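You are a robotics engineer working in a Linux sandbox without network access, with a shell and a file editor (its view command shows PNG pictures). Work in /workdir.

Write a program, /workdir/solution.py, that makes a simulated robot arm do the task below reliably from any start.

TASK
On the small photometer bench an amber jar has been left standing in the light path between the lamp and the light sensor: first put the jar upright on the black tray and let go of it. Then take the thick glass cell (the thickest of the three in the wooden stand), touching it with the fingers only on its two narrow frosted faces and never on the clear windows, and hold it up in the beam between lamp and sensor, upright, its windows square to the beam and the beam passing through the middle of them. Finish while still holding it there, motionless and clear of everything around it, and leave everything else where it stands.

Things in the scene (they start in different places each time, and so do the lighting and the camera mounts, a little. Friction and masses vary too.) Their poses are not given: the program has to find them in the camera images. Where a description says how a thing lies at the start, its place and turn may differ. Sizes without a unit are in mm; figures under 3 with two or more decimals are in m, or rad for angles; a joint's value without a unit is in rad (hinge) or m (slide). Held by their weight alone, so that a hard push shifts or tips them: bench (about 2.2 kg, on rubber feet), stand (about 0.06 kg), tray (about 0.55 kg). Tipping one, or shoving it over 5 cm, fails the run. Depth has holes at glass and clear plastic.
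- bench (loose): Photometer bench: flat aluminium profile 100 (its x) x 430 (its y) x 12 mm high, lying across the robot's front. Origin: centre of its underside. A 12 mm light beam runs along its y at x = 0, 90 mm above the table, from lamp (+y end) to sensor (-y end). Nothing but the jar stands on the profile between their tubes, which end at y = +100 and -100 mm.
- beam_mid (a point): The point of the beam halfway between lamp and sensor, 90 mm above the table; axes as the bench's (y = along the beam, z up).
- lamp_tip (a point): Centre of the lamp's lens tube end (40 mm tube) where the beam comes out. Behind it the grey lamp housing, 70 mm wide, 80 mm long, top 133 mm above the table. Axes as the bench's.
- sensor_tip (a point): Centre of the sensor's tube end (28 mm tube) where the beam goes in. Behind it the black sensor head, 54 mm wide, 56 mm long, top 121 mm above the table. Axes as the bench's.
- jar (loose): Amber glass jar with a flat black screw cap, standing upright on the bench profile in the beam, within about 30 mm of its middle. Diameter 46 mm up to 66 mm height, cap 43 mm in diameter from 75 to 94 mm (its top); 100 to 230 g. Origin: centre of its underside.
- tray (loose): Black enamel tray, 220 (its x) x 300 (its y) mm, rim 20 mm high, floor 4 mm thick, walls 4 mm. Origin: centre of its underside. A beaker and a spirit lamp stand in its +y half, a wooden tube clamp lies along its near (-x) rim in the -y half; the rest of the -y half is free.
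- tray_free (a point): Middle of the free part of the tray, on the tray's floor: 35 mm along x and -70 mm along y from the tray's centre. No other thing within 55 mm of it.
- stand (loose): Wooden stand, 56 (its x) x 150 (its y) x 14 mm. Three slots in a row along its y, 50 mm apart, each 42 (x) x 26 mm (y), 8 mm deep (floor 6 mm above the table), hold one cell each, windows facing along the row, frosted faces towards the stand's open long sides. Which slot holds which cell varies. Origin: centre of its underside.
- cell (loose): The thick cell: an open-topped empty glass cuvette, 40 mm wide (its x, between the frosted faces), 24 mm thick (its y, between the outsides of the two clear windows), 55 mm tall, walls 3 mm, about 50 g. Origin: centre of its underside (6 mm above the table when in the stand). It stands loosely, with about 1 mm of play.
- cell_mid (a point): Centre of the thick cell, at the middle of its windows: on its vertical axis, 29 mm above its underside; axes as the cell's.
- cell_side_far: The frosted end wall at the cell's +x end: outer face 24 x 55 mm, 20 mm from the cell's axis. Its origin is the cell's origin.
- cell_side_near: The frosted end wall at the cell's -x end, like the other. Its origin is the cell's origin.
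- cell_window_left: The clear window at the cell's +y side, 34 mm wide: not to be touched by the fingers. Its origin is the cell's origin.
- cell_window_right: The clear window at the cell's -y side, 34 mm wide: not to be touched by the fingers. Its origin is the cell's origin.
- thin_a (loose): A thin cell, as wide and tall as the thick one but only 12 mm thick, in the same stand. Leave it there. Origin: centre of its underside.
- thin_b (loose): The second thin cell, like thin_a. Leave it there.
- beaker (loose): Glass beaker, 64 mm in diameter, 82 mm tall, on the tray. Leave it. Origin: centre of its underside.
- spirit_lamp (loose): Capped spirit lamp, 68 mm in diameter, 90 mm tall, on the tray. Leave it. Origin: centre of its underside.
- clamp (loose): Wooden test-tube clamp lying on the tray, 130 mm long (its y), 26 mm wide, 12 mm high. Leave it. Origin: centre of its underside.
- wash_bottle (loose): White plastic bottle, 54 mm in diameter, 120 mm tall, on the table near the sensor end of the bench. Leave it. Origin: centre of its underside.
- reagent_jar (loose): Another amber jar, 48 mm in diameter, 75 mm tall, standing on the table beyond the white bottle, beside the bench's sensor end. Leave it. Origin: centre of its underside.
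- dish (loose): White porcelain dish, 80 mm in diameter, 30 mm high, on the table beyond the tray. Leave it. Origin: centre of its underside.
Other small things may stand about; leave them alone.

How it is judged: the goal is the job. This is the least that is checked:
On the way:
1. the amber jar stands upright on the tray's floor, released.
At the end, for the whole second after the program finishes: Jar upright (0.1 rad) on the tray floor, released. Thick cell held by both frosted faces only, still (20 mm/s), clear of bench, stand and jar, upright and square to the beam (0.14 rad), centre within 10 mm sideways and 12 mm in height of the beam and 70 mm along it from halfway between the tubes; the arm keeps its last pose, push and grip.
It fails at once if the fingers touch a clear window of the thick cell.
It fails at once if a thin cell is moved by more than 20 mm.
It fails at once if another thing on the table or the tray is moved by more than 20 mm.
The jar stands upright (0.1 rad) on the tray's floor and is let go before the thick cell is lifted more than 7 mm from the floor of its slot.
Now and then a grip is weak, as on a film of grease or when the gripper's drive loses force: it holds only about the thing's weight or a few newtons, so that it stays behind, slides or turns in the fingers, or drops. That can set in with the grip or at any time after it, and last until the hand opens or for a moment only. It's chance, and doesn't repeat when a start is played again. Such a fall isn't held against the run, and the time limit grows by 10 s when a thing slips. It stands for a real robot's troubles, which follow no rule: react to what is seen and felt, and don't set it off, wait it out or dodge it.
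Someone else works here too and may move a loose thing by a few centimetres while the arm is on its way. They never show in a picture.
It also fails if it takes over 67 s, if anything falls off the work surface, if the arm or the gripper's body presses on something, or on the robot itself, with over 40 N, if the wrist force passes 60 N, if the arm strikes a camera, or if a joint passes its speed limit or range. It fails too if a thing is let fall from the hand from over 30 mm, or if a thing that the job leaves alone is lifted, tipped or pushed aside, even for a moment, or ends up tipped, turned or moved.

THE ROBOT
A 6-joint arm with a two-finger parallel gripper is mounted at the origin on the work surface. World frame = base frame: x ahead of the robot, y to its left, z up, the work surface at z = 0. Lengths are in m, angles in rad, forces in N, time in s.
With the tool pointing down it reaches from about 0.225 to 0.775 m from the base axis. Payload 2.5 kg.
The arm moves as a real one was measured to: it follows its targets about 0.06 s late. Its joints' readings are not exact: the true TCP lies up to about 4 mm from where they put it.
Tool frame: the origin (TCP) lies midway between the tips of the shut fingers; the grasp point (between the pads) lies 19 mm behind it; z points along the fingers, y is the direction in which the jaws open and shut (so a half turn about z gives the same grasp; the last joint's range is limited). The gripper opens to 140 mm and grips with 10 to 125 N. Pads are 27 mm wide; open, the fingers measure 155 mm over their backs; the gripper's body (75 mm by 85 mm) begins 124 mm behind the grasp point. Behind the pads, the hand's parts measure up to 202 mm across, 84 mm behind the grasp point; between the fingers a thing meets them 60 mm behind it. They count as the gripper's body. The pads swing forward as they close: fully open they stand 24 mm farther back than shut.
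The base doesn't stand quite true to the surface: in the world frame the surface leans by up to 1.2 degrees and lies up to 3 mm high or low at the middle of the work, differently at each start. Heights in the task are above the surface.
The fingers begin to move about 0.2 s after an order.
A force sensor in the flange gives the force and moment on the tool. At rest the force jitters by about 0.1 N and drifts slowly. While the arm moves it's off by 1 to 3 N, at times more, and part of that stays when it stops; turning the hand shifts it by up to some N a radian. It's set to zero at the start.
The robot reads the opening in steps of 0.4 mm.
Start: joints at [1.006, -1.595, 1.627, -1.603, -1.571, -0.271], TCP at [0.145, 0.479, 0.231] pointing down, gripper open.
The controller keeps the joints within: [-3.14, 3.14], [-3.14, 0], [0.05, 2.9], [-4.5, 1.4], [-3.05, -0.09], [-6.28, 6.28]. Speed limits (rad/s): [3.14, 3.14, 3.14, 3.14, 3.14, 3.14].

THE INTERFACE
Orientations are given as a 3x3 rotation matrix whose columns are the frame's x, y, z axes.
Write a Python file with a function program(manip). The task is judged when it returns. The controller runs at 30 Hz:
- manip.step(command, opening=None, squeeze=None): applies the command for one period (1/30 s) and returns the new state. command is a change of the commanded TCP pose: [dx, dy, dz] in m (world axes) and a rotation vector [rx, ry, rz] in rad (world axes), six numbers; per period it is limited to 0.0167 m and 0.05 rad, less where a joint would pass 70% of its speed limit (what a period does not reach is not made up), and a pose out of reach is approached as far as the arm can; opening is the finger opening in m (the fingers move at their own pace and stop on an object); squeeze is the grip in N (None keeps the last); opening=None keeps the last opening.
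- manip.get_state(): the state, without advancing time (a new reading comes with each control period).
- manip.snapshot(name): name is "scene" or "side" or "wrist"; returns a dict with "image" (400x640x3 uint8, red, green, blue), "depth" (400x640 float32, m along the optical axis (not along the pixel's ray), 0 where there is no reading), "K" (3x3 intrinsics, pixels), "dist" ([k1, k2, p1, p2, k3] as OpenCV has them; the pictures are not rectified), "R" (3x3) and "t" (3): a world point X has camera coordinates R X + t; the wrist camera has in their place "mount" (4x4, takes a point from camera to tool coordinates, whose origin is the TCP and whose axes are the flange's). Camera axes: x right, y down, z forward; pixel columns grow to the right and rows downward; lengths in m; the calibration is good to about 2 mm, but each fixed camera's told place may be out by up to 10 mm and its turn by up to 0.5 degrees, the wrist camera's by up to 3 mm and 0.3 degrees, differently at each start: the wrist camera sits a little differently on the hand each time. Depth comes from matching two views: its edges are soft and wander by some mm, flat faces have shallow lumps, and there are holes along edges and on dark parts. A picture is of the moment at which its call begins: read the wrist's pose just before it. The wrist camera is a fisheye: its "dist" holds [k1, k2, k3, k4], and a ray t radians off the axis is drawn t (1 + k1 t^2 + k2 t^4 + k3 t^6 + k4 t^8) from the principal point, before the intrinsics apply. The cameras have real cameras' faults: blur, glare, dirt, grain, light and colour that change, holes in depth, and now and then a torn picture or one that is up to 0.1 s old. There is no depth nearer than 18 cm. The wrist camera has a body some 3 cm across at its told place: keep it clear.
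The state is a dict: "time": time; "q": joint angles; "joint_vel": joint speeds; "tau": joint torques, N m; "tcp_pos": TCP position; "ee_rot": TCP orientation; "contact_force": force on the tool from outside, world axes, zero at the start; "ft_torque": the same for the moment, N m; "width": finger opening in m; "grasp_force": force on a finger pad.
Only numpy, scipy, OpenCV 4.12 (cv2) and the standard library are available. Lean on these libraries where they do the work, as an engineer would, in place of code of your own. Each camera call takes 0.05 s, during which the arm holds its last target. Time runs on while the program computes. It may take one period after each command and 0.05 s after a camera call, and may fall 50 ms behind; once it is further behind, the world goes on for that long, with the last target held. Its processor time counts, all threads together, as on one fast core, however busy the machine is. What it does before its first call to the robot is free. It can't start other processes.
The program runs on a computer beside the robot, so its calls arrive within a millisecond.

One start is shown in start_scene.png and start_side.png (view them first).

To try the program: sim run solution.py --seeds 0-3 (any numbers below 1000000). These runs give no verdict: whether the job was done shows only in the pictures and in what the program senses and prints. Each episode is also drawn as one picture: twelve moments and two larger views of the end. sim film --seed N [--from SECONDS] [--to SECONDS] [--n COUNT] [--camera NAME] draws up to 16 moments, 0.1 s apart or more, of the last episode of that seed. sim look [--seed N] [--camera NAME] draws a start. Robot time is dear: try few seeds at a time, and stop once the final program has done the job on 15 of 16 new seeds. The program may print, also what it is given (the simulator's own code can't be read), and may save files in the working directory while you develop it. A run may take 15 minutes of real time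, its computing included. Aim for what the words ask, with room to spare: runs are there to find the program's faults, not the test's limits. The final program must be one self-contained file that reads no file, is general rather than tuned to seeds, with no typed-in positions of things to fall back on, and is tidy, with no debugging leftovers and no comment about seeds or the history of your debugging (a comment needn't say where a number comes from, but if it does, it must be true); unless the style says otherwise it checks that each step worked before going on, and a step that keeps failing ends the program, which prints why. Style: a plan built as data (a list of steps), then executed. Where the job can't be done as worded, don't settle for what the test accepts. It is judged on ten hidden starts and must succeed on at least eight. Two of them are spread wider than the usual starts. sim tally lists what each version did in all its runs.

```bash
cd /workdir; ls -la; sim --help; nproc; python3 -c "import cv2,scipy,numpy;print(cv2.__version__,scipy.__version__,numpy.__version__)"; python3 -c "import matplotlib"
```

View /workdir/start_scene.png

View /workdir/start_side.png

```text
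total 692
drwxr-xr-x  3 agent agent   4096 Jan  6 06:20 .
drwxr-xr-x 23 root  root    4096 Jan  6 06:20 ..
drwxr-xr-x  2 agent agent   4096 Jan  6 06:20 pics
-rw-r--r--  1 agent agent 375870 Jan  1  1970 start_scene.png
-rw-r--r--  1 agent agent 317317 Jan  1  1970 start_side.png
usage: sim [-h] {run,look,film,tally} ...

positional arguments:
  {run,look,film,tally}

options:
  -h, --help            show this help message and exit
4
4.12.0 1.16.1 2.3.5
Traceback (most recent call last):
  File "<string>", line 1, in <module>
    import matplotlib
ModuleNotFoundError: No module named 'matplotlib'
```

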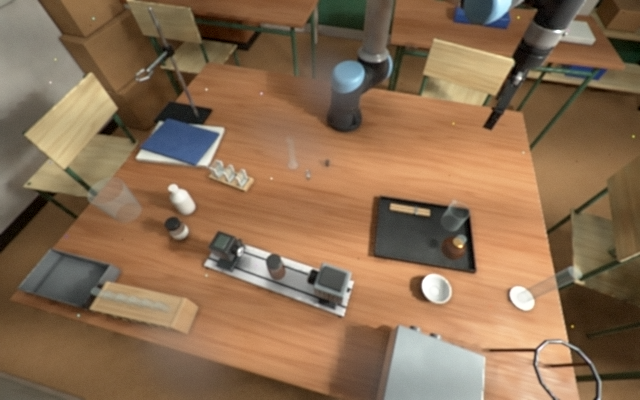

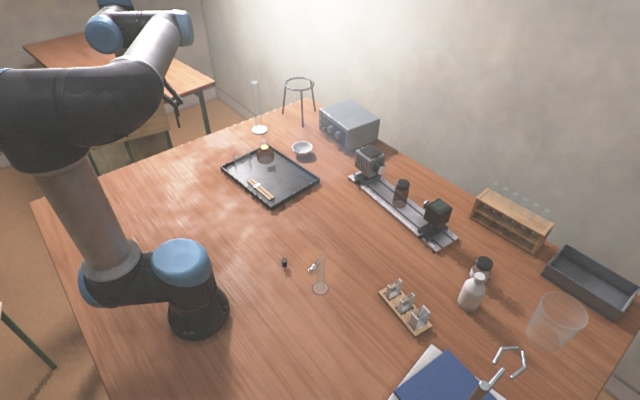

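```bash
cd /workdir; for c in run look film tally; do sim $c --help; done; ls pics; sim tally
```

```text
usage: sim run [-h] [--seeds SEEDS] [--film] program

positional arguments:
  program

options:
  -h, --help     show this help message and exit
  --seeds SEEDS
  --film
usage: sim look [-h] [--seed SEED] [--camera CAMERA]

options:
  -h, --help       show this help message and exit
  --seed SEED
  --camera CAMERA
usage: sim film [-h] [--seed SEED] [--from START] [--to STOP] [--n N]
                [--camera CAMERA]

options:
  -h, --help       show this help message and exit
  --seed SEED
  --from START
  --to STOP
  --n N
  --camera CAMERA
usage: sim tally [-h] [program]

positional arguments:
  program

options:
  -h, --help  show this help message and exit
no runs yet
```

```bash
cd /workdir; mkdir -p data; cat > probe0.py <<'E'
import pickle, numpy as np, os, time
def program(manip):
    s=manip.get_state()
    d={'state':s}
    for n in ['scene','side','wrist']:
        d[n]=[manip.snapshot(n) for _ in range(3)]
    i=len([f for f in os.listdir('/workdir/data') if f.startswith('p0_')])
    pickle.dump(d,open('/workdir/data/p0_%d_%d.pkl'%(i,os.getpid()),'wb'))
    np.set_printoptions(precision=4,suppress=True)
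    print(i,os.getpid())
    if i==0:
      print(s)
      for n in ['scene','side','wrist']:
        print(n,{k:v for k,v in d[n][0].items() if k not in('image','depth')})
E
time sim run probe0.py --seeds 0-7; ls data pics
```

```text
seed 0: ran (1.75 s)
  peaks (forces smoothed over 0.04 s; joint_speed as a share of its limit): {'wrist_N': 0.02, 'joint_speed': 0.0}
  printed:
    0 920
    {'time': 0.0, 'q': array([ 1.0057, -1.5945,  1.6272, -1.6035, -1.5708, -0.2713]), 'joint_vel': array([ 0.0004, -0.0003, -0.0007, -0.0002, -0.0009,  0.0001]), 'tau': array([ -0.0002, -23.2879, -23.6726,  -2.6133,  -0.007 ,   0.0016]), 'tcp_pos': array([0.1448, 0.4786, 0.2312]), 'ee_rot': array([[ 0.2896,  0.9572, -0.    ],
           [ 0.9572, -0.2896, -0.    ],
           [-0.    ,  0.    , -1.    ]]), 'contact_force': array([0., 0., 0.]), 'ft_torque': array([-0.0001, -0.0011,  0.0007]), 'grasp_force': 0.0, 'width': 0.14004}
    scene {'K': array([[293.4667,   0.    , 327.0333],
           [  0.    , 293.4667, 193.5667],
           [  0.    ,   0.    ,   1.    ]]), 'dist': array([0., 0., 0., 0., 0.]), 'R': array([[-0.2202,  0.9752,  0.0201],
           [ 0.8329,  0.1987, -0.5165],
           [-0.5077, -0.097 , -0.8561]]), 't': array([ 0.0633, -0.3491,  1.2228])}
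    side {'K': array([[390.29,   0.  , 325.39],
           [  0.  , 389.74, 200.27],
           [  0.  ,   0.  ,   1.  ]]), 'dist': array([-0.0514,  0.0587, -0.0005,  0.0008, -0.0193]), 'R': array([[ 0.7155, -0.6986, -0.0051],
           [-0.4616, -0.4673, -0.754 ],
           [ 0.5244,  0.5419, -0.6568]]), 't': array([-0.323 ,  0.2889,  0.9503])}
    wrist {'K': array([[247.504,   0.   , 319.032],
           [  0.   , 247.604, 202.932],
           [  0.   ,   0.   ,   1.   ]]), 'dist': array([-0.0203, -0.0004, -0.0003, -0.0003]), 'mount': array([[ 0.0006, -0.9712, -0.2383,  0.0792],
           [ 1.    ,  0.0007, -0.0003,  0.0166],
           [ 0.0004, -0.2383,  0.9712, -0.223 ],
           [ 0.    ,  0.    ,  0.    ,  1.    ]])}
seed 1: ran (1.75 s)
  peaks (forces smoothed over 0.04 s; joint_speed as a share of its limit): {'wrist_N': 0.02, 'joint_speed': 0.0}
  printed:
    3 922
seed 2: ran (1.75 s)
  peaks (forces smoothed over 0.04 s; joint_speed as a share of its limit): {'wrist_N': 0.03, 'joint_speed': 0.0}
  printed:
    1 919
seed 3: ran (1.75 s)
  peaks (forces smoothed over 0.04 s; joint_speed as a share of its limit): {'wrist_N': 0.02, 'joint_speed': 0.0}
  printed:
    2 923
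seed 4: ran (1.75 s)
  peaks (forces smoothed over 0.04 s; joint_speed as a share of its limit): {'wrist_N': 0.02, 'joint_speed': 0.0}
  printed:
    4 2771
seed 5: ran (1.75 s)
  peaks (forces smoothed over 0.04 s; joint_speed as a share of its limit): {'wrist_N': 0.02, 'joint_speed': 0.0}
  printed:
    6 2774
seed 6: ran (1.75 s)
  peaks (forces smoothed over 0.04 s; joint_speed as a share of its limit): {'wrist_N': 0.02, 'joint_speed': 0.0}
  printed:
    7 2777
seed 7: ran (1.75 s)
  peaks (forces smoothed over 0.04 s; joint_speed as a share of its limit): {'wrist_N': 0.02, 'joint_speed': 0.0}
  printed:
    5 2780
8 run
data:
p0_0_920.pkl
p0_1_919.pkl
p0_2_923.pkl
p0_3_922.pkl
p0_4_2771.pkl
p0_5_2780.pkl
p0_6_2774.pkl
p0_7_2777.pkl

pics:

real	0m50.328s
user	0m0.065s
sys	0m0.020s
```

```bash
cd /workdir; cat > dev.py <<'E'
import pickle,glob,numpy as np,cv2
np.set_printoptions(precision=4,suppress=True,linewidth=150)
def load(p): return pickle.load(open(glob.glob(p)[0],'rb'))
def save(n,im): cv2.imwrite('/workdir/'+n,im[...,::-1] if im.ndim==3 else im)
def grid(ims,c):
    ims=list(ims)
    while len(ims)%c: ims.append(ims[0]*0)
    return np.vstack([np.hstack(ims[i:i+c]) for i in range(0,len(ims),c)])
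def cmap(z,a,b): 
    o=cv2.applyColorMap(np.clip(np.nan_to_num((z-a)/(b-a))*255,0,255).astype(np.uint8),cv2.COLORMAP_TURBO)[...,::-1].copy(); o[~np.isfinite(z)]=0; return o
E
cat > v0.py <<'E'
from dev import *
order=[0,3,1,2,4,6,7,5]
D=[load('data/p0_%d_*'%i) for i in order]
pickle.dump(D,open('data/starts.pkl','wb'))
save('a.png',grid([d['scene'][0]['image'] for d in D[:6]]+[d['side'][0]['image'] for d in D[:3]],3))
def hm(s):
    v,u=np.mgrid[:400,:640]
    n=cv2.undistortPoints(np.stack([u,v],-1).reshape(-1,1,2).astype(np.float32),s['K'],s['dist']).reshape(400,640,2)
    P=np.dstack([n,np.ones((400,640))])*s['depth'][...,None]
    W=(P-s['t'])@s['R']; W[s['depth']==0]=np.nan
    return W
save('b.png',grid([cmap(hm(d[c][0])[...,2],-.03,.14) for d in D[:3] for c in ['scene','side']],2))
def ortho(s,z=0.01):
    X,Y=np.meshgrid(np.arange(-.0,.9,.002),np.arange(-.6,.6,.002),indexing='ij')
    p,_=cv2.projectPoints(np.stack([X,Y,X*0+z],-1).reshape(-1,3),cv2.Rodrigues(s['R'])[0],s['t'],s['K'],s['dist'])
    p=p.reshape(*X.shape,2).astype(np.float32)
    return cv2.remap(s['image'],p[...,0],p[...,1],cv2.INTER_LINEAR)
save('c.png',grid([ortho(d['scene'][0]) for d in D],3))
save('d.png',grid([d['wrist'][0]['image'] for d in D[:4]],2))
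for d in D: print([ -d[c][0]['R'].T@d[c][0]['t'] for c in ['scene','side']], d['wrist'][0]['mount'][:3,3])
E
python3 v0.py
```

View /workdir/a.png

View /workdir/b.png

View /workdir/c.png

View /workdir/d.png

```text
[array([0.9255, 0.1263, 0.8653]), array([-0.1338, -0.6056,  0.8404])] [ 0.0792  0.0166 -0.223 ]
[array([0.9432, 0.1166, 0.8115]), array([-0.1201, -0.5813,  0.8698])] [ 0.0792  0.0166 -0.223 ]
[array([0.9403, 0.1336, 0.846 ]), array([-0.1401, -0.5881,  0.8706])] [ 0.0792  0.0166 -0.223 ]
[array([0.9269, 0.1259, 0.8525]), array([-0.1713, -0.5733,  0.8288])] [ 0.0792  0.0166 -0.223 ]
[array([0.9509, 0.1576, 0.845 ]), array([-0.1086, -0.6077,  0.8862])] [ 0.0792  0.0166 -0.223 ]
[array([0.9338, 0.1117, 0.8463]), array([-0.1533, -0.6008,  0.8557])] [ 0.0792  0.0166 -0.223 ]
[array([0.94  , 0.1305, 0.8497]), array([-0.1232, -0.5949,  0.8697])] [ 0.0792  0.0166 -0.223 ]
[array([0.9107, 0.1086, 0.827 ]), array([-0.1616, -0.6122,  0.8526])] [ 0.0792  0.0166 -0.223 ]
```

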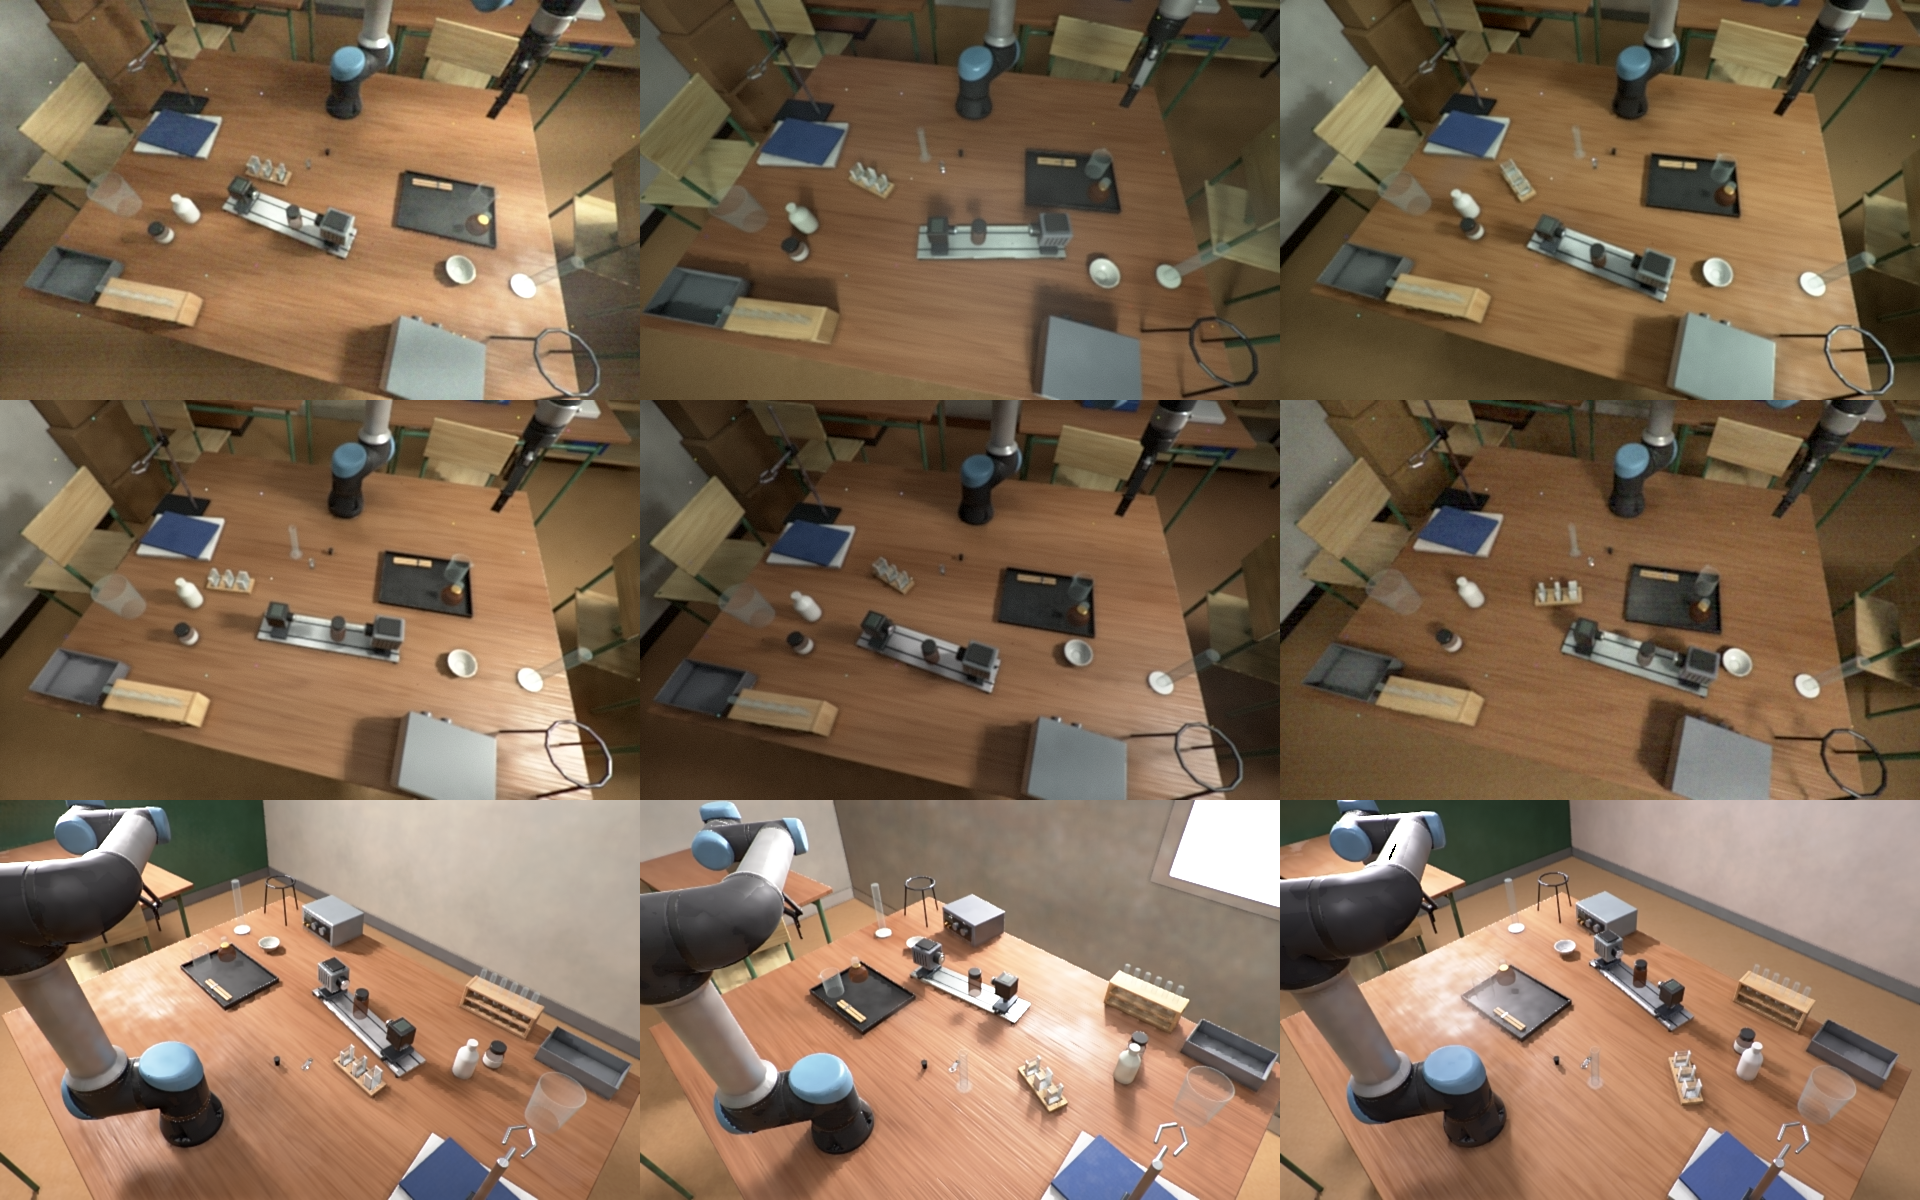

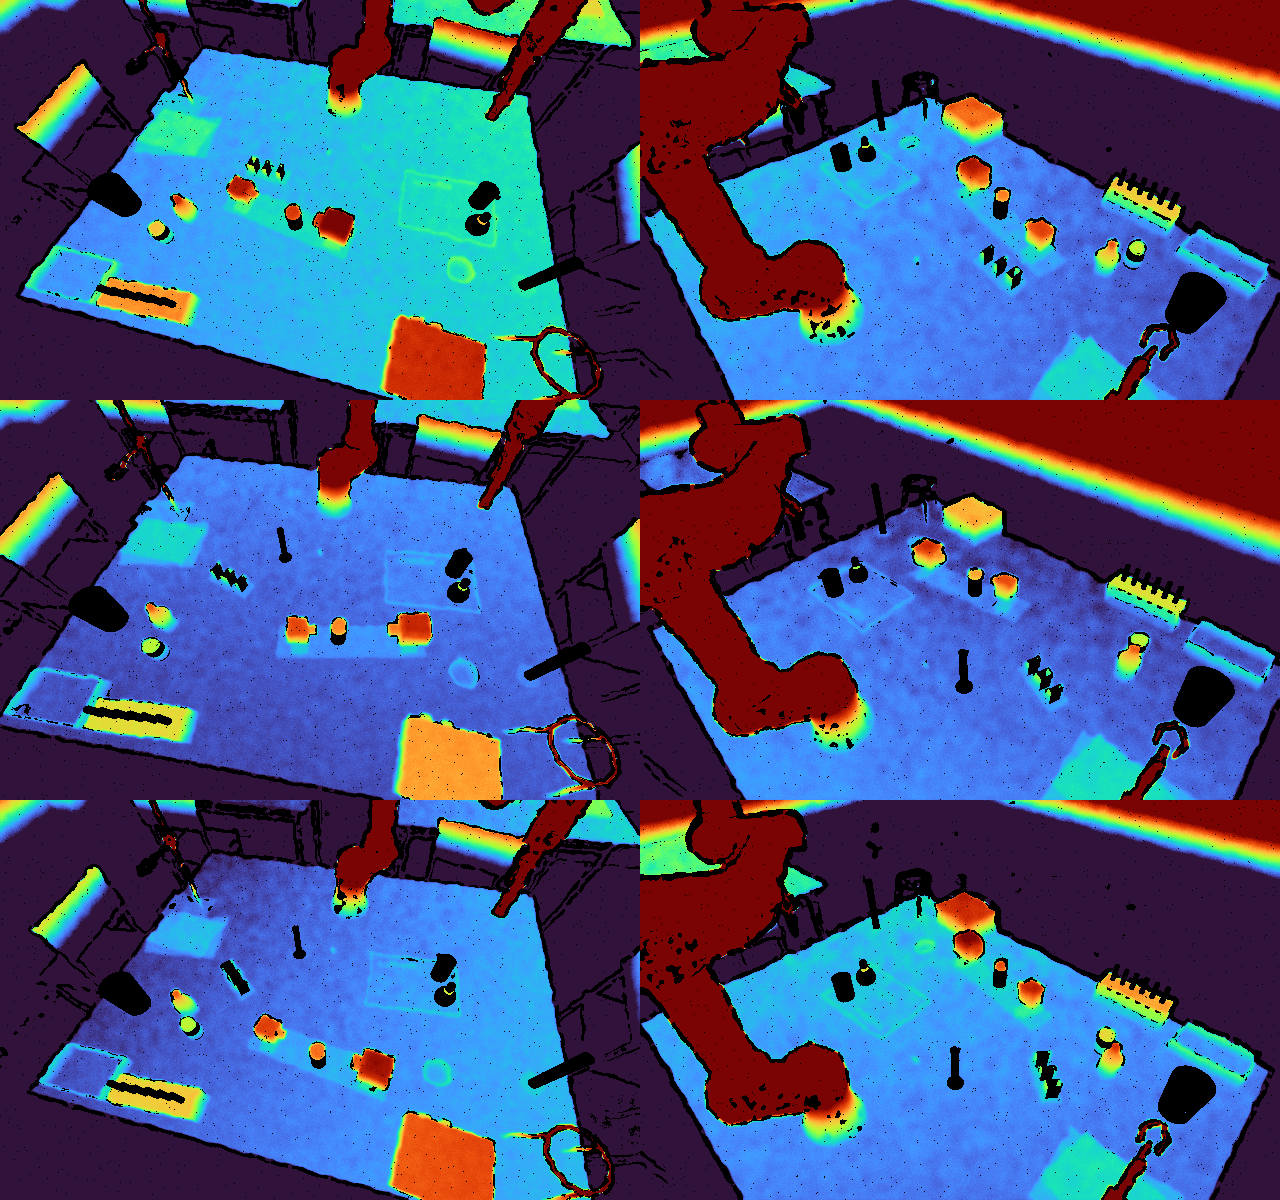

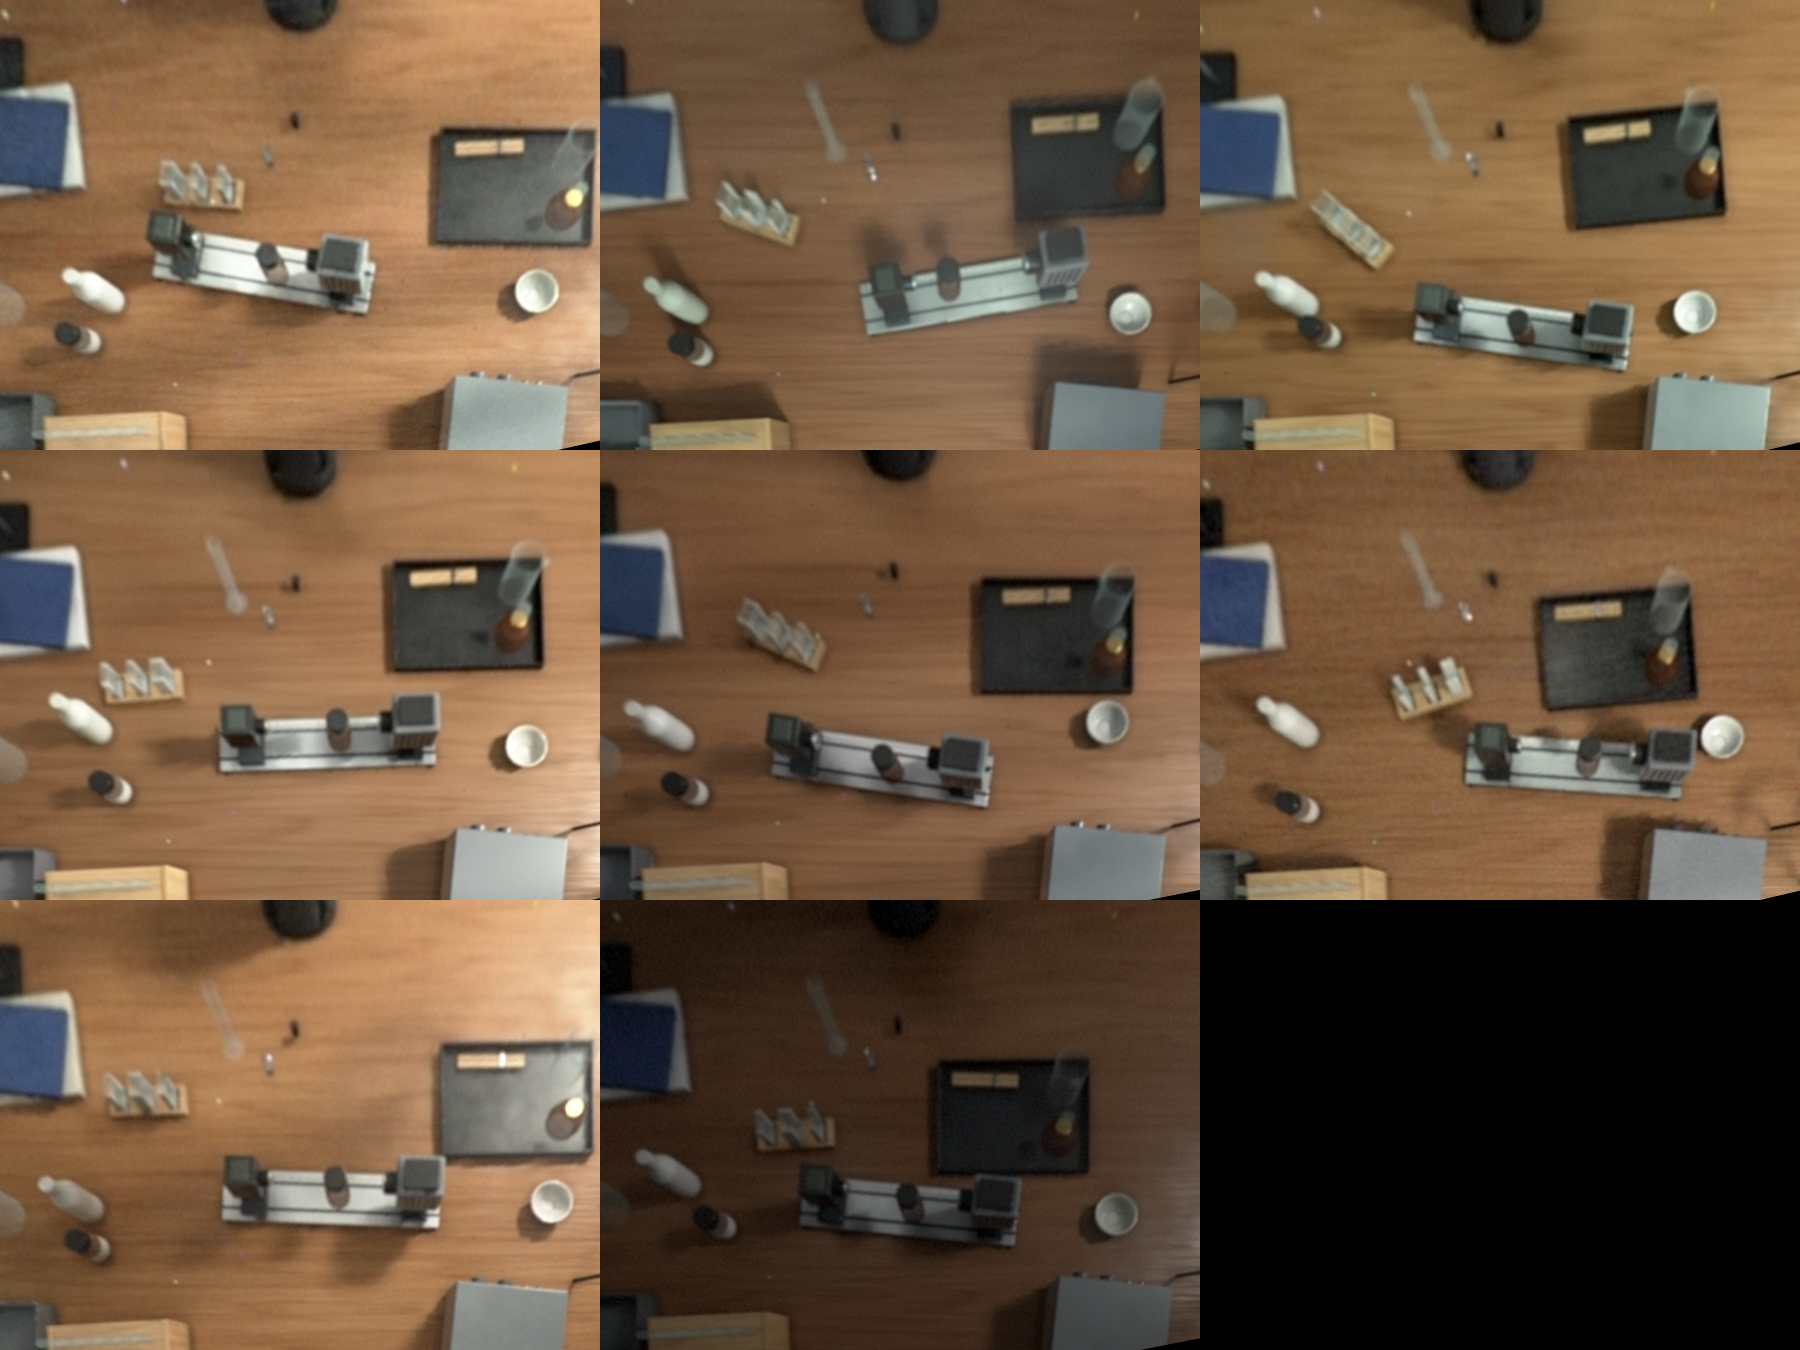

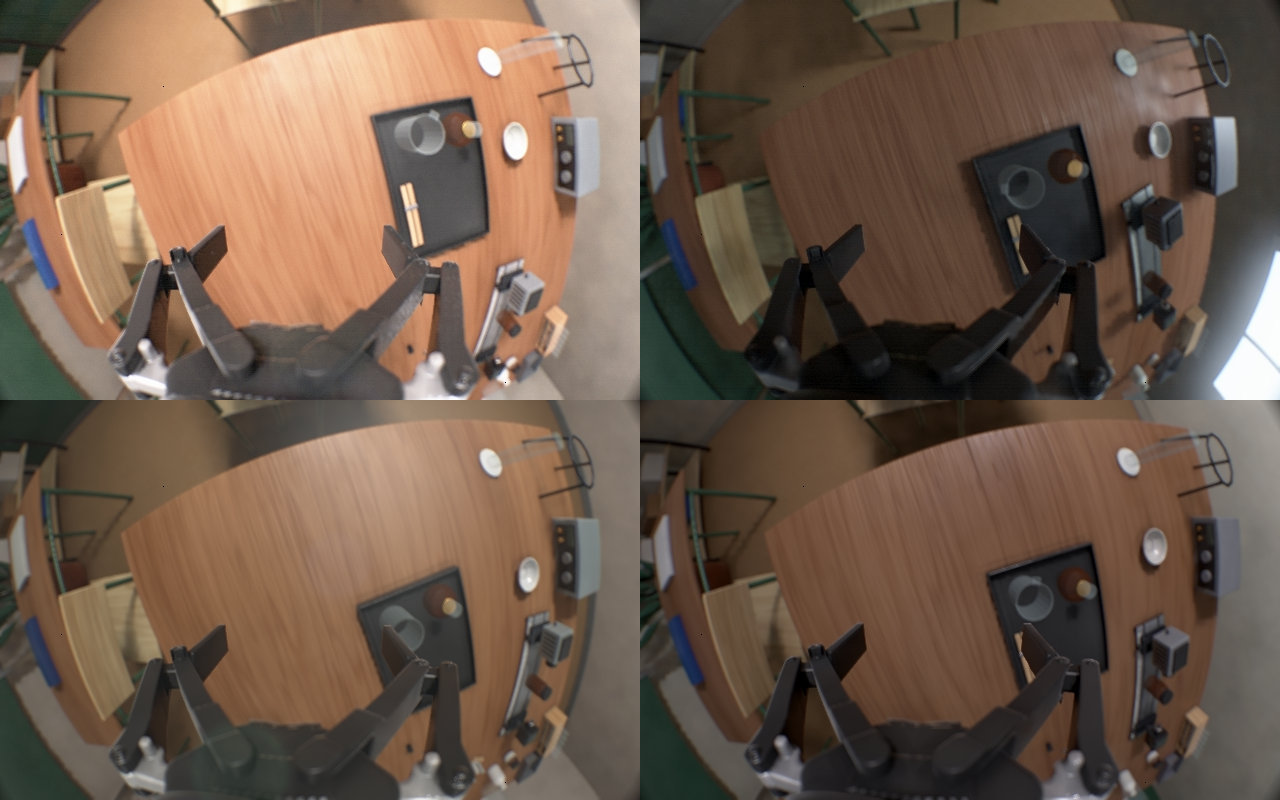

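```bash
cd /workdir; cat > v1.py <<'E'
from dev import *
D=pickle.load(open('data/starts.pkl','rb'))
def cloud(s):
    v,u=np.mgrid[:400,:640]
    n=cv2.undistortPoints(np.stack([u,v],-1).reshape(-1,1,2).astype(np.float32),s['K'],s['dist']).reshape(400,640,2)
    P=np.dstack([n,np.ones((400,640))])*s['depth'][...,None]
    W=(P-s['t'])@s['R']; W[s['depth']==0]=np.nan
    return W
def plane(W):
    P=W.reshape(-1,3); P=P[(P[:,0]>.15)&(P[:,0]<.8)&(abs(P[:,1])<.5)&(abs(P[:,2])<.04)]
    A=np.c_[P[:,:2],np.ones(len(P))]; m=np.ones(len(P),bool)
    for t in [.015,.008,.005,.004,.004]:
        c=np.linalg.lstsq(A[m],P[m,2],rcond=None)[0]; m=abs(A@c-P[:,2])<t
    return c,np.std((A@c-P[:,2])[m])
ims=[]
X,Y=np.meshgrid(np.arange(.1,.9,.002),np.arange(-.6,.65,.002),indexing='ij')
for d in D[:3]:
  hs=[]
  for cam in ['scene','side']:
    s=d[cam][0];W=cloud(s);c,sd=plane(W);print(cam,c,sd)
    h=W[...,2]-W[...,:2]@c[:2]-c[2]
    def o(im,z):
        p,_=cv2.projectPoints(np.stack([X,Y,c[0]*X+c[1]*Y+c[2]+z],-1).reshape(-1,3),cv2.Rodrigues(s['R'])[0],s['t'],s['K'],s['dist'])
        p=p.reshape(*X.shape,2).astype(np.float32)
        return cv2.remap(im.astype(np.float32),p[...,0],p[...,1],cv2.INTER_NEAREST)
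    ims.append(cmap(o(h,.014),-.01,.04)); hs.append(np.isnan(o(h,.035)))
  ims.append((np.dstack([hs[0],hs[1],hs[0]&hs[1]])*255).astype(np.uint8))
save('a.png',grid(ims,3))
E
python3 v1.py
```

View /workdir/a.png

```text
scene [-0.0069  0.0176  0.0168] 0.0018609606076181503
side [-0.0077  0.0165  0.0019] 0.001991708880357208
scene [-0.0167  0.0047 -0.0011] 0.001810117277669022
side [-0.0197 -0.0001 -0.0007] 0.0019861386154999615
scene [ 0.0023  0.0231 -0.0059] 0.001859642958245479
side [0.0102 0.0199 0.001 ] 0.001976115070755069
```

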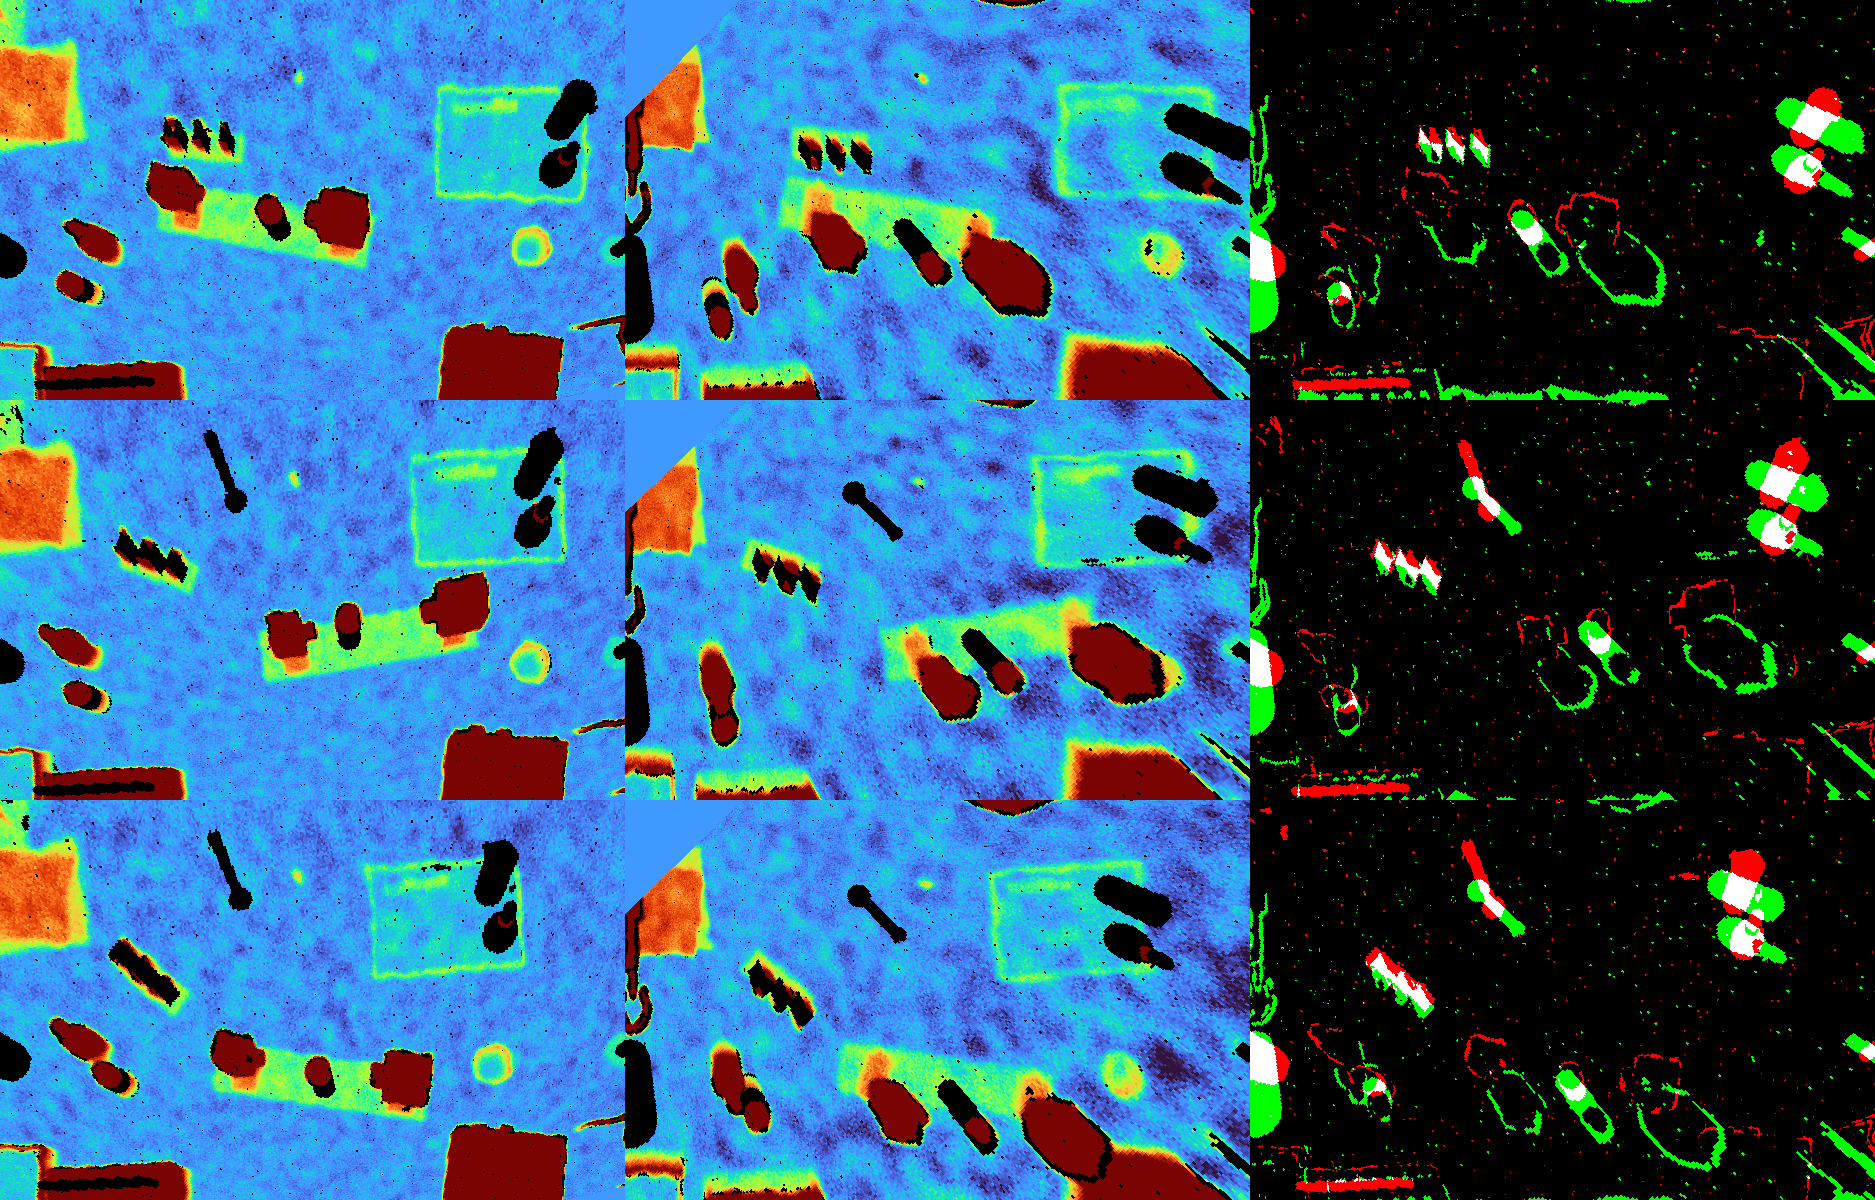

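```bash
cd /workdir; cat > core.py <<'E'
import cv2
import numpy as np
from scipy.spatial.transform import Rotation
from scipy.optimize import least_squares
cv2.setNumThreads(1)
DT=1/30
def rot_z(a):
    c,s=np.cos(a),np.sin(a); return np.array([[c,-s,0],[s,c,0],[0,0,1.]])
RAYS={}
class View:
    def __init__(self,shot,state=None):
        self.image,self.depth,self.K,self.dist=shot['image'],shot['depth'],shot['K'],np.asarray(shot['dist'],float)
        self.fisheye='mount' in shot
        if self.fisheye:
            m=shot['mount']; self.rot=state['ee_rot']@m[:3,:3]; self.eye=state['tcp_pos']+state['ee_rot']@m[:3,3]
        else:
            self.rot=shot['R'].T; self.eye=-self.rot@shot['t']
        key=self.K.tobytes()
        if key not in RAYS:
            v,u=np.mgrid[:400,:640]; px=np.dstack([u,v]).reshape(-1,1,2).astype(np.float32)
            n=(cv2.fisheye if self.fisheye else cv2).undistortPoints(px,self.K,self.dist).reshape(400,640,2)
            RAYS[key]=np.dstack([n,np.ones((400,640),np.float32)])
        self.rays=RAYS[key]
        self.points=(self.rays*self.depth[...,None])@self.rot.T.astype(np.float32)+self.eye.astype(np.float32)
        self.points[self.depth<=0]=np.nan
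    def project(self,P):
        c=(P-self.eye)@self.rot
        x,y,z=c[...,0],c[...,1],c[...,2]
        if self.fisheye:
            r=np.hypot(x,y)+1e-9;t=np.arctan2(r,z);t2=t*t;k=self.dist
            g=t*(1+t2*(k[0]+t2*(k[1]+t2*(k[2]+t2*k[3]))))/r
            x,y=x*g,y*g
        else:
            k1,k2,p1,p2,k3=self.dist;x,y=x/z,y/z;r2=np.minimum(x*x+y*y,1.5);g=1+r2*(k1+r2*(k2+r2*k3))
            x,y=x*g+2*p1*x*y+p2*(r2+2*x*x),y*g+p1*(r2+2*y*y)+2*p2*x*y
        return np.stack([self.K[0,0]*x+self.K[0,2],self.K[1,1]*y+self.K[1,2]],-1).astype(np.float32)
    def level(self,plane=None):
        P=self.points[::4,::4].reshape(-1,3); r=np.hypot(P[:,0],P[:,1])
        P=P[(P[:,0]>.1)&(r>.15)&(r<.85)&(abs(P[:,2])<.045)]
        if self.fisheye: P=P[np.hypot(*(P[:,:2]-self.eye[:2]).T)<.3]
        P=P.astype(float)
        A=np.c_[P[:,:2],np.ones(len(P))]; m=np.ones(len(P),bool)
        for t in [.015,.008,.005,.004,.003,.003]:
            c=np.linalg.lstsq(A[m],P[m,2],rcond=None)[0]; m=abs(A@c-P[:,2])<t
        self.plane=c
        self.height=(self.points[...,2]-self.points[...,0]*c[0]-self.points[...,1]*c[1]-c[2]).astype(np.float32)
        return self
    def sample(self,im,X,Y,z,interp=cv2.INTER_NEAREST):
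        c=self.plane; z=np.asarray(z)
        x,y=X-c[0]*z,Y-c[1]*z
        p=self.project(np.stack([x,y,c[0]*x+c[1]*y+c[2]+z],-1))
        return cv2.remap(im,p,None,interp)
G=.004
GX,GY=np.meshgrid(np.arange(.05,.95,G),np.arange(-.7,.8,G),indexing='ij')
def box(x,y,cx,cy,w,l): return ((abs(x-cx)<w/2)&(abs(y-cy)<l/2)).astype(np.float32)
def match(layers,size,yaws):
    n=int(size/G); u,v=np.mgrid[-n:n+1,-n:n+1]*G
    best=(-9,)
    for a in yaws:
        x,y=np.cos(a)*u+np.sin(a)*v,-np.sin(a)*u+np.cos(a)*v
        s=0
        for ev,shape in layers:
            inside,around=shape(x,y); around=around-inside
            s=s+cv2.filter2D(ev,-1,inside/inside.sum()-around/around.sum())/len(layers)
        i=np.unravel_index(s.argmax(),s.shape)
        if s[i]>best[0]: best=(s[i],np.array([GX[i],GY[i],a]))
    return best
def coarse(views):
    def ev(z,f,op=np.mean): return op([f(v.sample(v.height,GX,GY,z)) for v in views],axis=0).astype(np.float32)
    def B(cx,cy,w,l,m=.03): return lambda x,y:(box(x,y,cx,cy,w,l),box(x,y,cx,cy,w+m,l+m))
    yaws=np.radians(np.arange(-60,61,4))
    bench=match([(ev(.133,lambda h:abs(h-.133)<.012),B(0,.165,.07,.08)),(ev(.121,lambda h:abs(h-.121)<.012),B(0,-.15,.054,.056)),(ev(.012,lambda h:~(h<.006)),B(0,0,.1,.43))],.24,yaws)
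    rim=ev(.015,lambda h:np.clip(np.nan_to_num(h,nan=.006),0,.014)/.014)
    tray=match([(rim,lambda x,y:(box(x,y,0,0,.228,.308)-box(x,y,0,0,.204,.284),box(x,y,0,0,.26,.34)-box(x,y,0,0,.18,.26)))],.22,yaws)
    def cells(x,y): return sum(box(x,y,0,c,.04,.02) for c in(-.05,0,.05)),box(x,y,0,0,.1,.19)
    stand=match([(ev(.035,lambda h:~(h<.02)&~(h>.065),np.min),cells),(ev(.014,lambda h:~(h<.007),np.min),B(0,0,.056,.15))],.11,np.radians(np.arange(-90,90,5)))
    return bench,tray,stand
def down(yaw): return rot_z(yaw)@np.array([[0,1,0],[1,0,0],[0,0,-1.]])
class Arm:
    def __init__(self,m):
        self.m=m; self.s=m.get_state(); self.p=self.s['tcp_pos'].copy(); self.R=self.s['ee_rot'].copy(); self.log=[]
    def step(self,p=None,R=None,**k):
        p=self.p if p is None else p; R=self.R if R is None else R
        self.s=self.m.step(np.r_[p-self.p,Rotation.from_matrix(R@self.R.T).as_rotvec()],**k); self.p,self.R=p,R
        self.log.append(dict(self.s,cmd=p))
    def move(self,p,R=None,v=.35,**k):
        p=np.array(p,float);R=self.R if R is None else R;p0,R0=self.p,self.R
        w=Rotation.from_matrix(R@R0.T).as_rotvec(); d=np.linalg.norm(p-p0)
        T=max(1.875*d/v,1.875*np.linalg.norm(w)/1.1,np.sqrt(5.8*d/1.5),.1); n=int(np.ceil(T/DT))
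        for i in range(1,n+1):
            t=i/n;s=t**3*(10-15*t+6*t*t)
            self.step(p0+s*(p-p0),Rotation.from_rotvec(s*w).as_matrix()@R0,**k)
    def wait(self,t,**k):
        for _ in range(round(t/DT)): self.step(**k)
E
cat > v2.py <<'E'
from dev import *; from core import *; import time
D=pickle.load(open('data/starts.pkl','rb'))
for d in D:
    t=time.time();vs=[View(d[c][0]).level() for c in ['scene','side']];t1=time.time()
    print([(round(float(s),2),p.round(3)) for s,p in coarse(vs)],t1-t,time.time()-t1)
E
python3 v2.py
```

```text
[(0.55, array([ 0.542, -0.076, -0.209])), (0.33, array([0.386, 0.42 , 0.   ])), (0.82, array([ 0.39 , -0.192, -0.087]))] 0.15107154846191406 1.516003131866455
[(0.55, array([0.578, 0.132, 0.14 ])), (0.37, array([0.314, 0.376, 0.07 ])), (0.8, array([ 0.43 , -0.288, -0.349]))] 0.026174068450927734 1.544210433959961
[(0.64, array([ 0.662,  0.04 , -0.14 ])), (0.31, array([0.338, 0.292, 0.07 ])), (0.83, array([ 0.466, -0.296, -0.698]))] 0.029920339584350586 1.6694023609161377
[(0.5, array([0.582, 0.044, 0.   ])), (0.35, array([0.326, 0.332, 0.   ])), (0.78, array([ 0.466, -0.316,  0.   ]))] 0.026848554611206055 1.4817938804626465
[(0.63, array([ 0.634, -0.036, -0.14 ])), (0.35, array([0.382, 0.312, 0.   ])), (0.81, array([ 0.39 , -0.224, -0.436]))] 0.02892613410949707 1.6186869144439697
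[(0.57, array([ 0.63 ,  0.148, -0.07 ])), (0.35, array([0.398, 0.236, 0.07 ])), (0.7, array([ 0.486, -0.132,  0.262]))] 0.02635931968688965 1.5235540866851807
[(0.53, array([ 0.594,  0.056, -0.07 ])), (0.35, array([0.406, 0.432, 0.   ])), (0.73, array([ 0.402, -0.296,  0.   ]))] 0.02895355224609375 1.5192863941192627
[(0.57, array([ 0.618,  0.016, -0.07 ])), (0.34, array([0.438, 0.224, 0.   ])), (0.83, array([ 0.47 , -0.208,  0.087]))] 0.0371091365814209 1.3571977615356445
```

```bash
cd /workdir; cat > probe1_body.py <<'E'
import pickle,os
def program(manip):
    arm=Arm(manip); D={}
    def snap(n):
        arm.wait(.3); s=manip.get_state(); D[n]=(manip.snapshot('wrist'),s)
    D['fixed']=[manip.snapshot(c) for c in['scene','side']]
    (_,b),(_,t),(_,s)=coarse([View(x).level() for x in D['fixed']]); D['coarse']=b,t,s
    def at(o,x,y,z): return np.r_[o[:2],0]+rot_z(o[2])@[x,y,z]
    snap('start')
    arm.move(at(t,.02,-.1,.2),down(t[2]),opening=.09); snap('tray')
    arm.move(at(b,0,-.04,.22),down(b[2])); snap('bench_hi')
    arm.move(at(b,0,0,.15)); snap('bench_lo')
    arm.move(at(b,0,0,.22))
    arm.move(at(s,0,-.08,.2),down(s[2])); snap('stand_hi')
    arm.move(at(s,0,-.08,.1),opening=.075);snap('stand_mid')
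    arm.move(at(s,0,0,.09));snap('stand_lo')
    arm.wait(.8,opening=.04);snap('w40')
    arm.wait(.8,opening=.0);snap('w0')
    D['log']=arm.log
    pickle.dump(D,open('/workdir/data/p1_%d.pkl'%round(b[0]*1000+b[1]*1e6),'wb')); print(b)
E
cat core.py probe1_body.py > probe1.py; sim run probe1.py --seeds 0,2,6,7; ls data pics
```

```text
seed 0: ran (14.39 s, 0.44 s of it while the program computed)
  peaks (forces smoothed over 0.04 s; joint_speed as a share of its limit): {'wrist_N': 1.91, 'joint_speed': 0.32}
  printed:
    [ 0.542      -0.072      -0.20943951]
seed 2: ran (15.31 s, 0.46 s of it while the program computed)
  peaks (forces smoothed over 0.04 s; joint_speed as a share of its limit): {'wrist_N': 1.9, 'joint_speed': 0.38}
  printed:
    [ 0.662       0.04       -0.13962634]
seed 6: ran (15.09 s, 0.41 s of it while the program computed)
  peaks (forces smoothed over 0.04 s; joint_speed as a share of its limit): {'wrist_N': 1.9, 'joint_speed': 0.31}
  printed:
    [0.598 0.06  0.   ]
seed 7: ran (14.6 s, 0.58 s of it while the program computed)
  peaks (forces smoothed over 0.04 s; joint_speed as a share of its limit): {'wrist_N': 1.91, 'joint_speed': 0.33}
  printed:
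    [ 0.622       0.016      -0.13962634]
seed 0 drawn, picture: /workdir/pics/film_12_0.png
seed 2 drawn, picture: /workdir/pics/film_12_2.png
seed 6 drawn, picture: /workdir/pics/film_12_6.png
seed 7 drawn, picture: /workdir/pics/film_12_7.png
4 run
data:
p0_0_920.pkl
p0_1_919.pkl
p0_2_923.pkl
p0_3_922.pkl
p0_4_2771.pkl
p0_5_2780.pkl
p0_6_2774.pkl
p0_7_2777.pkl
p1_-71458.pkl
p1_16622.pkl
p1_40662.pkl
p1_60598.pkl
starts.pkl

pics:
film_12_0.png
film_12_2.png
film_12_6.png
film_12_7.png
```

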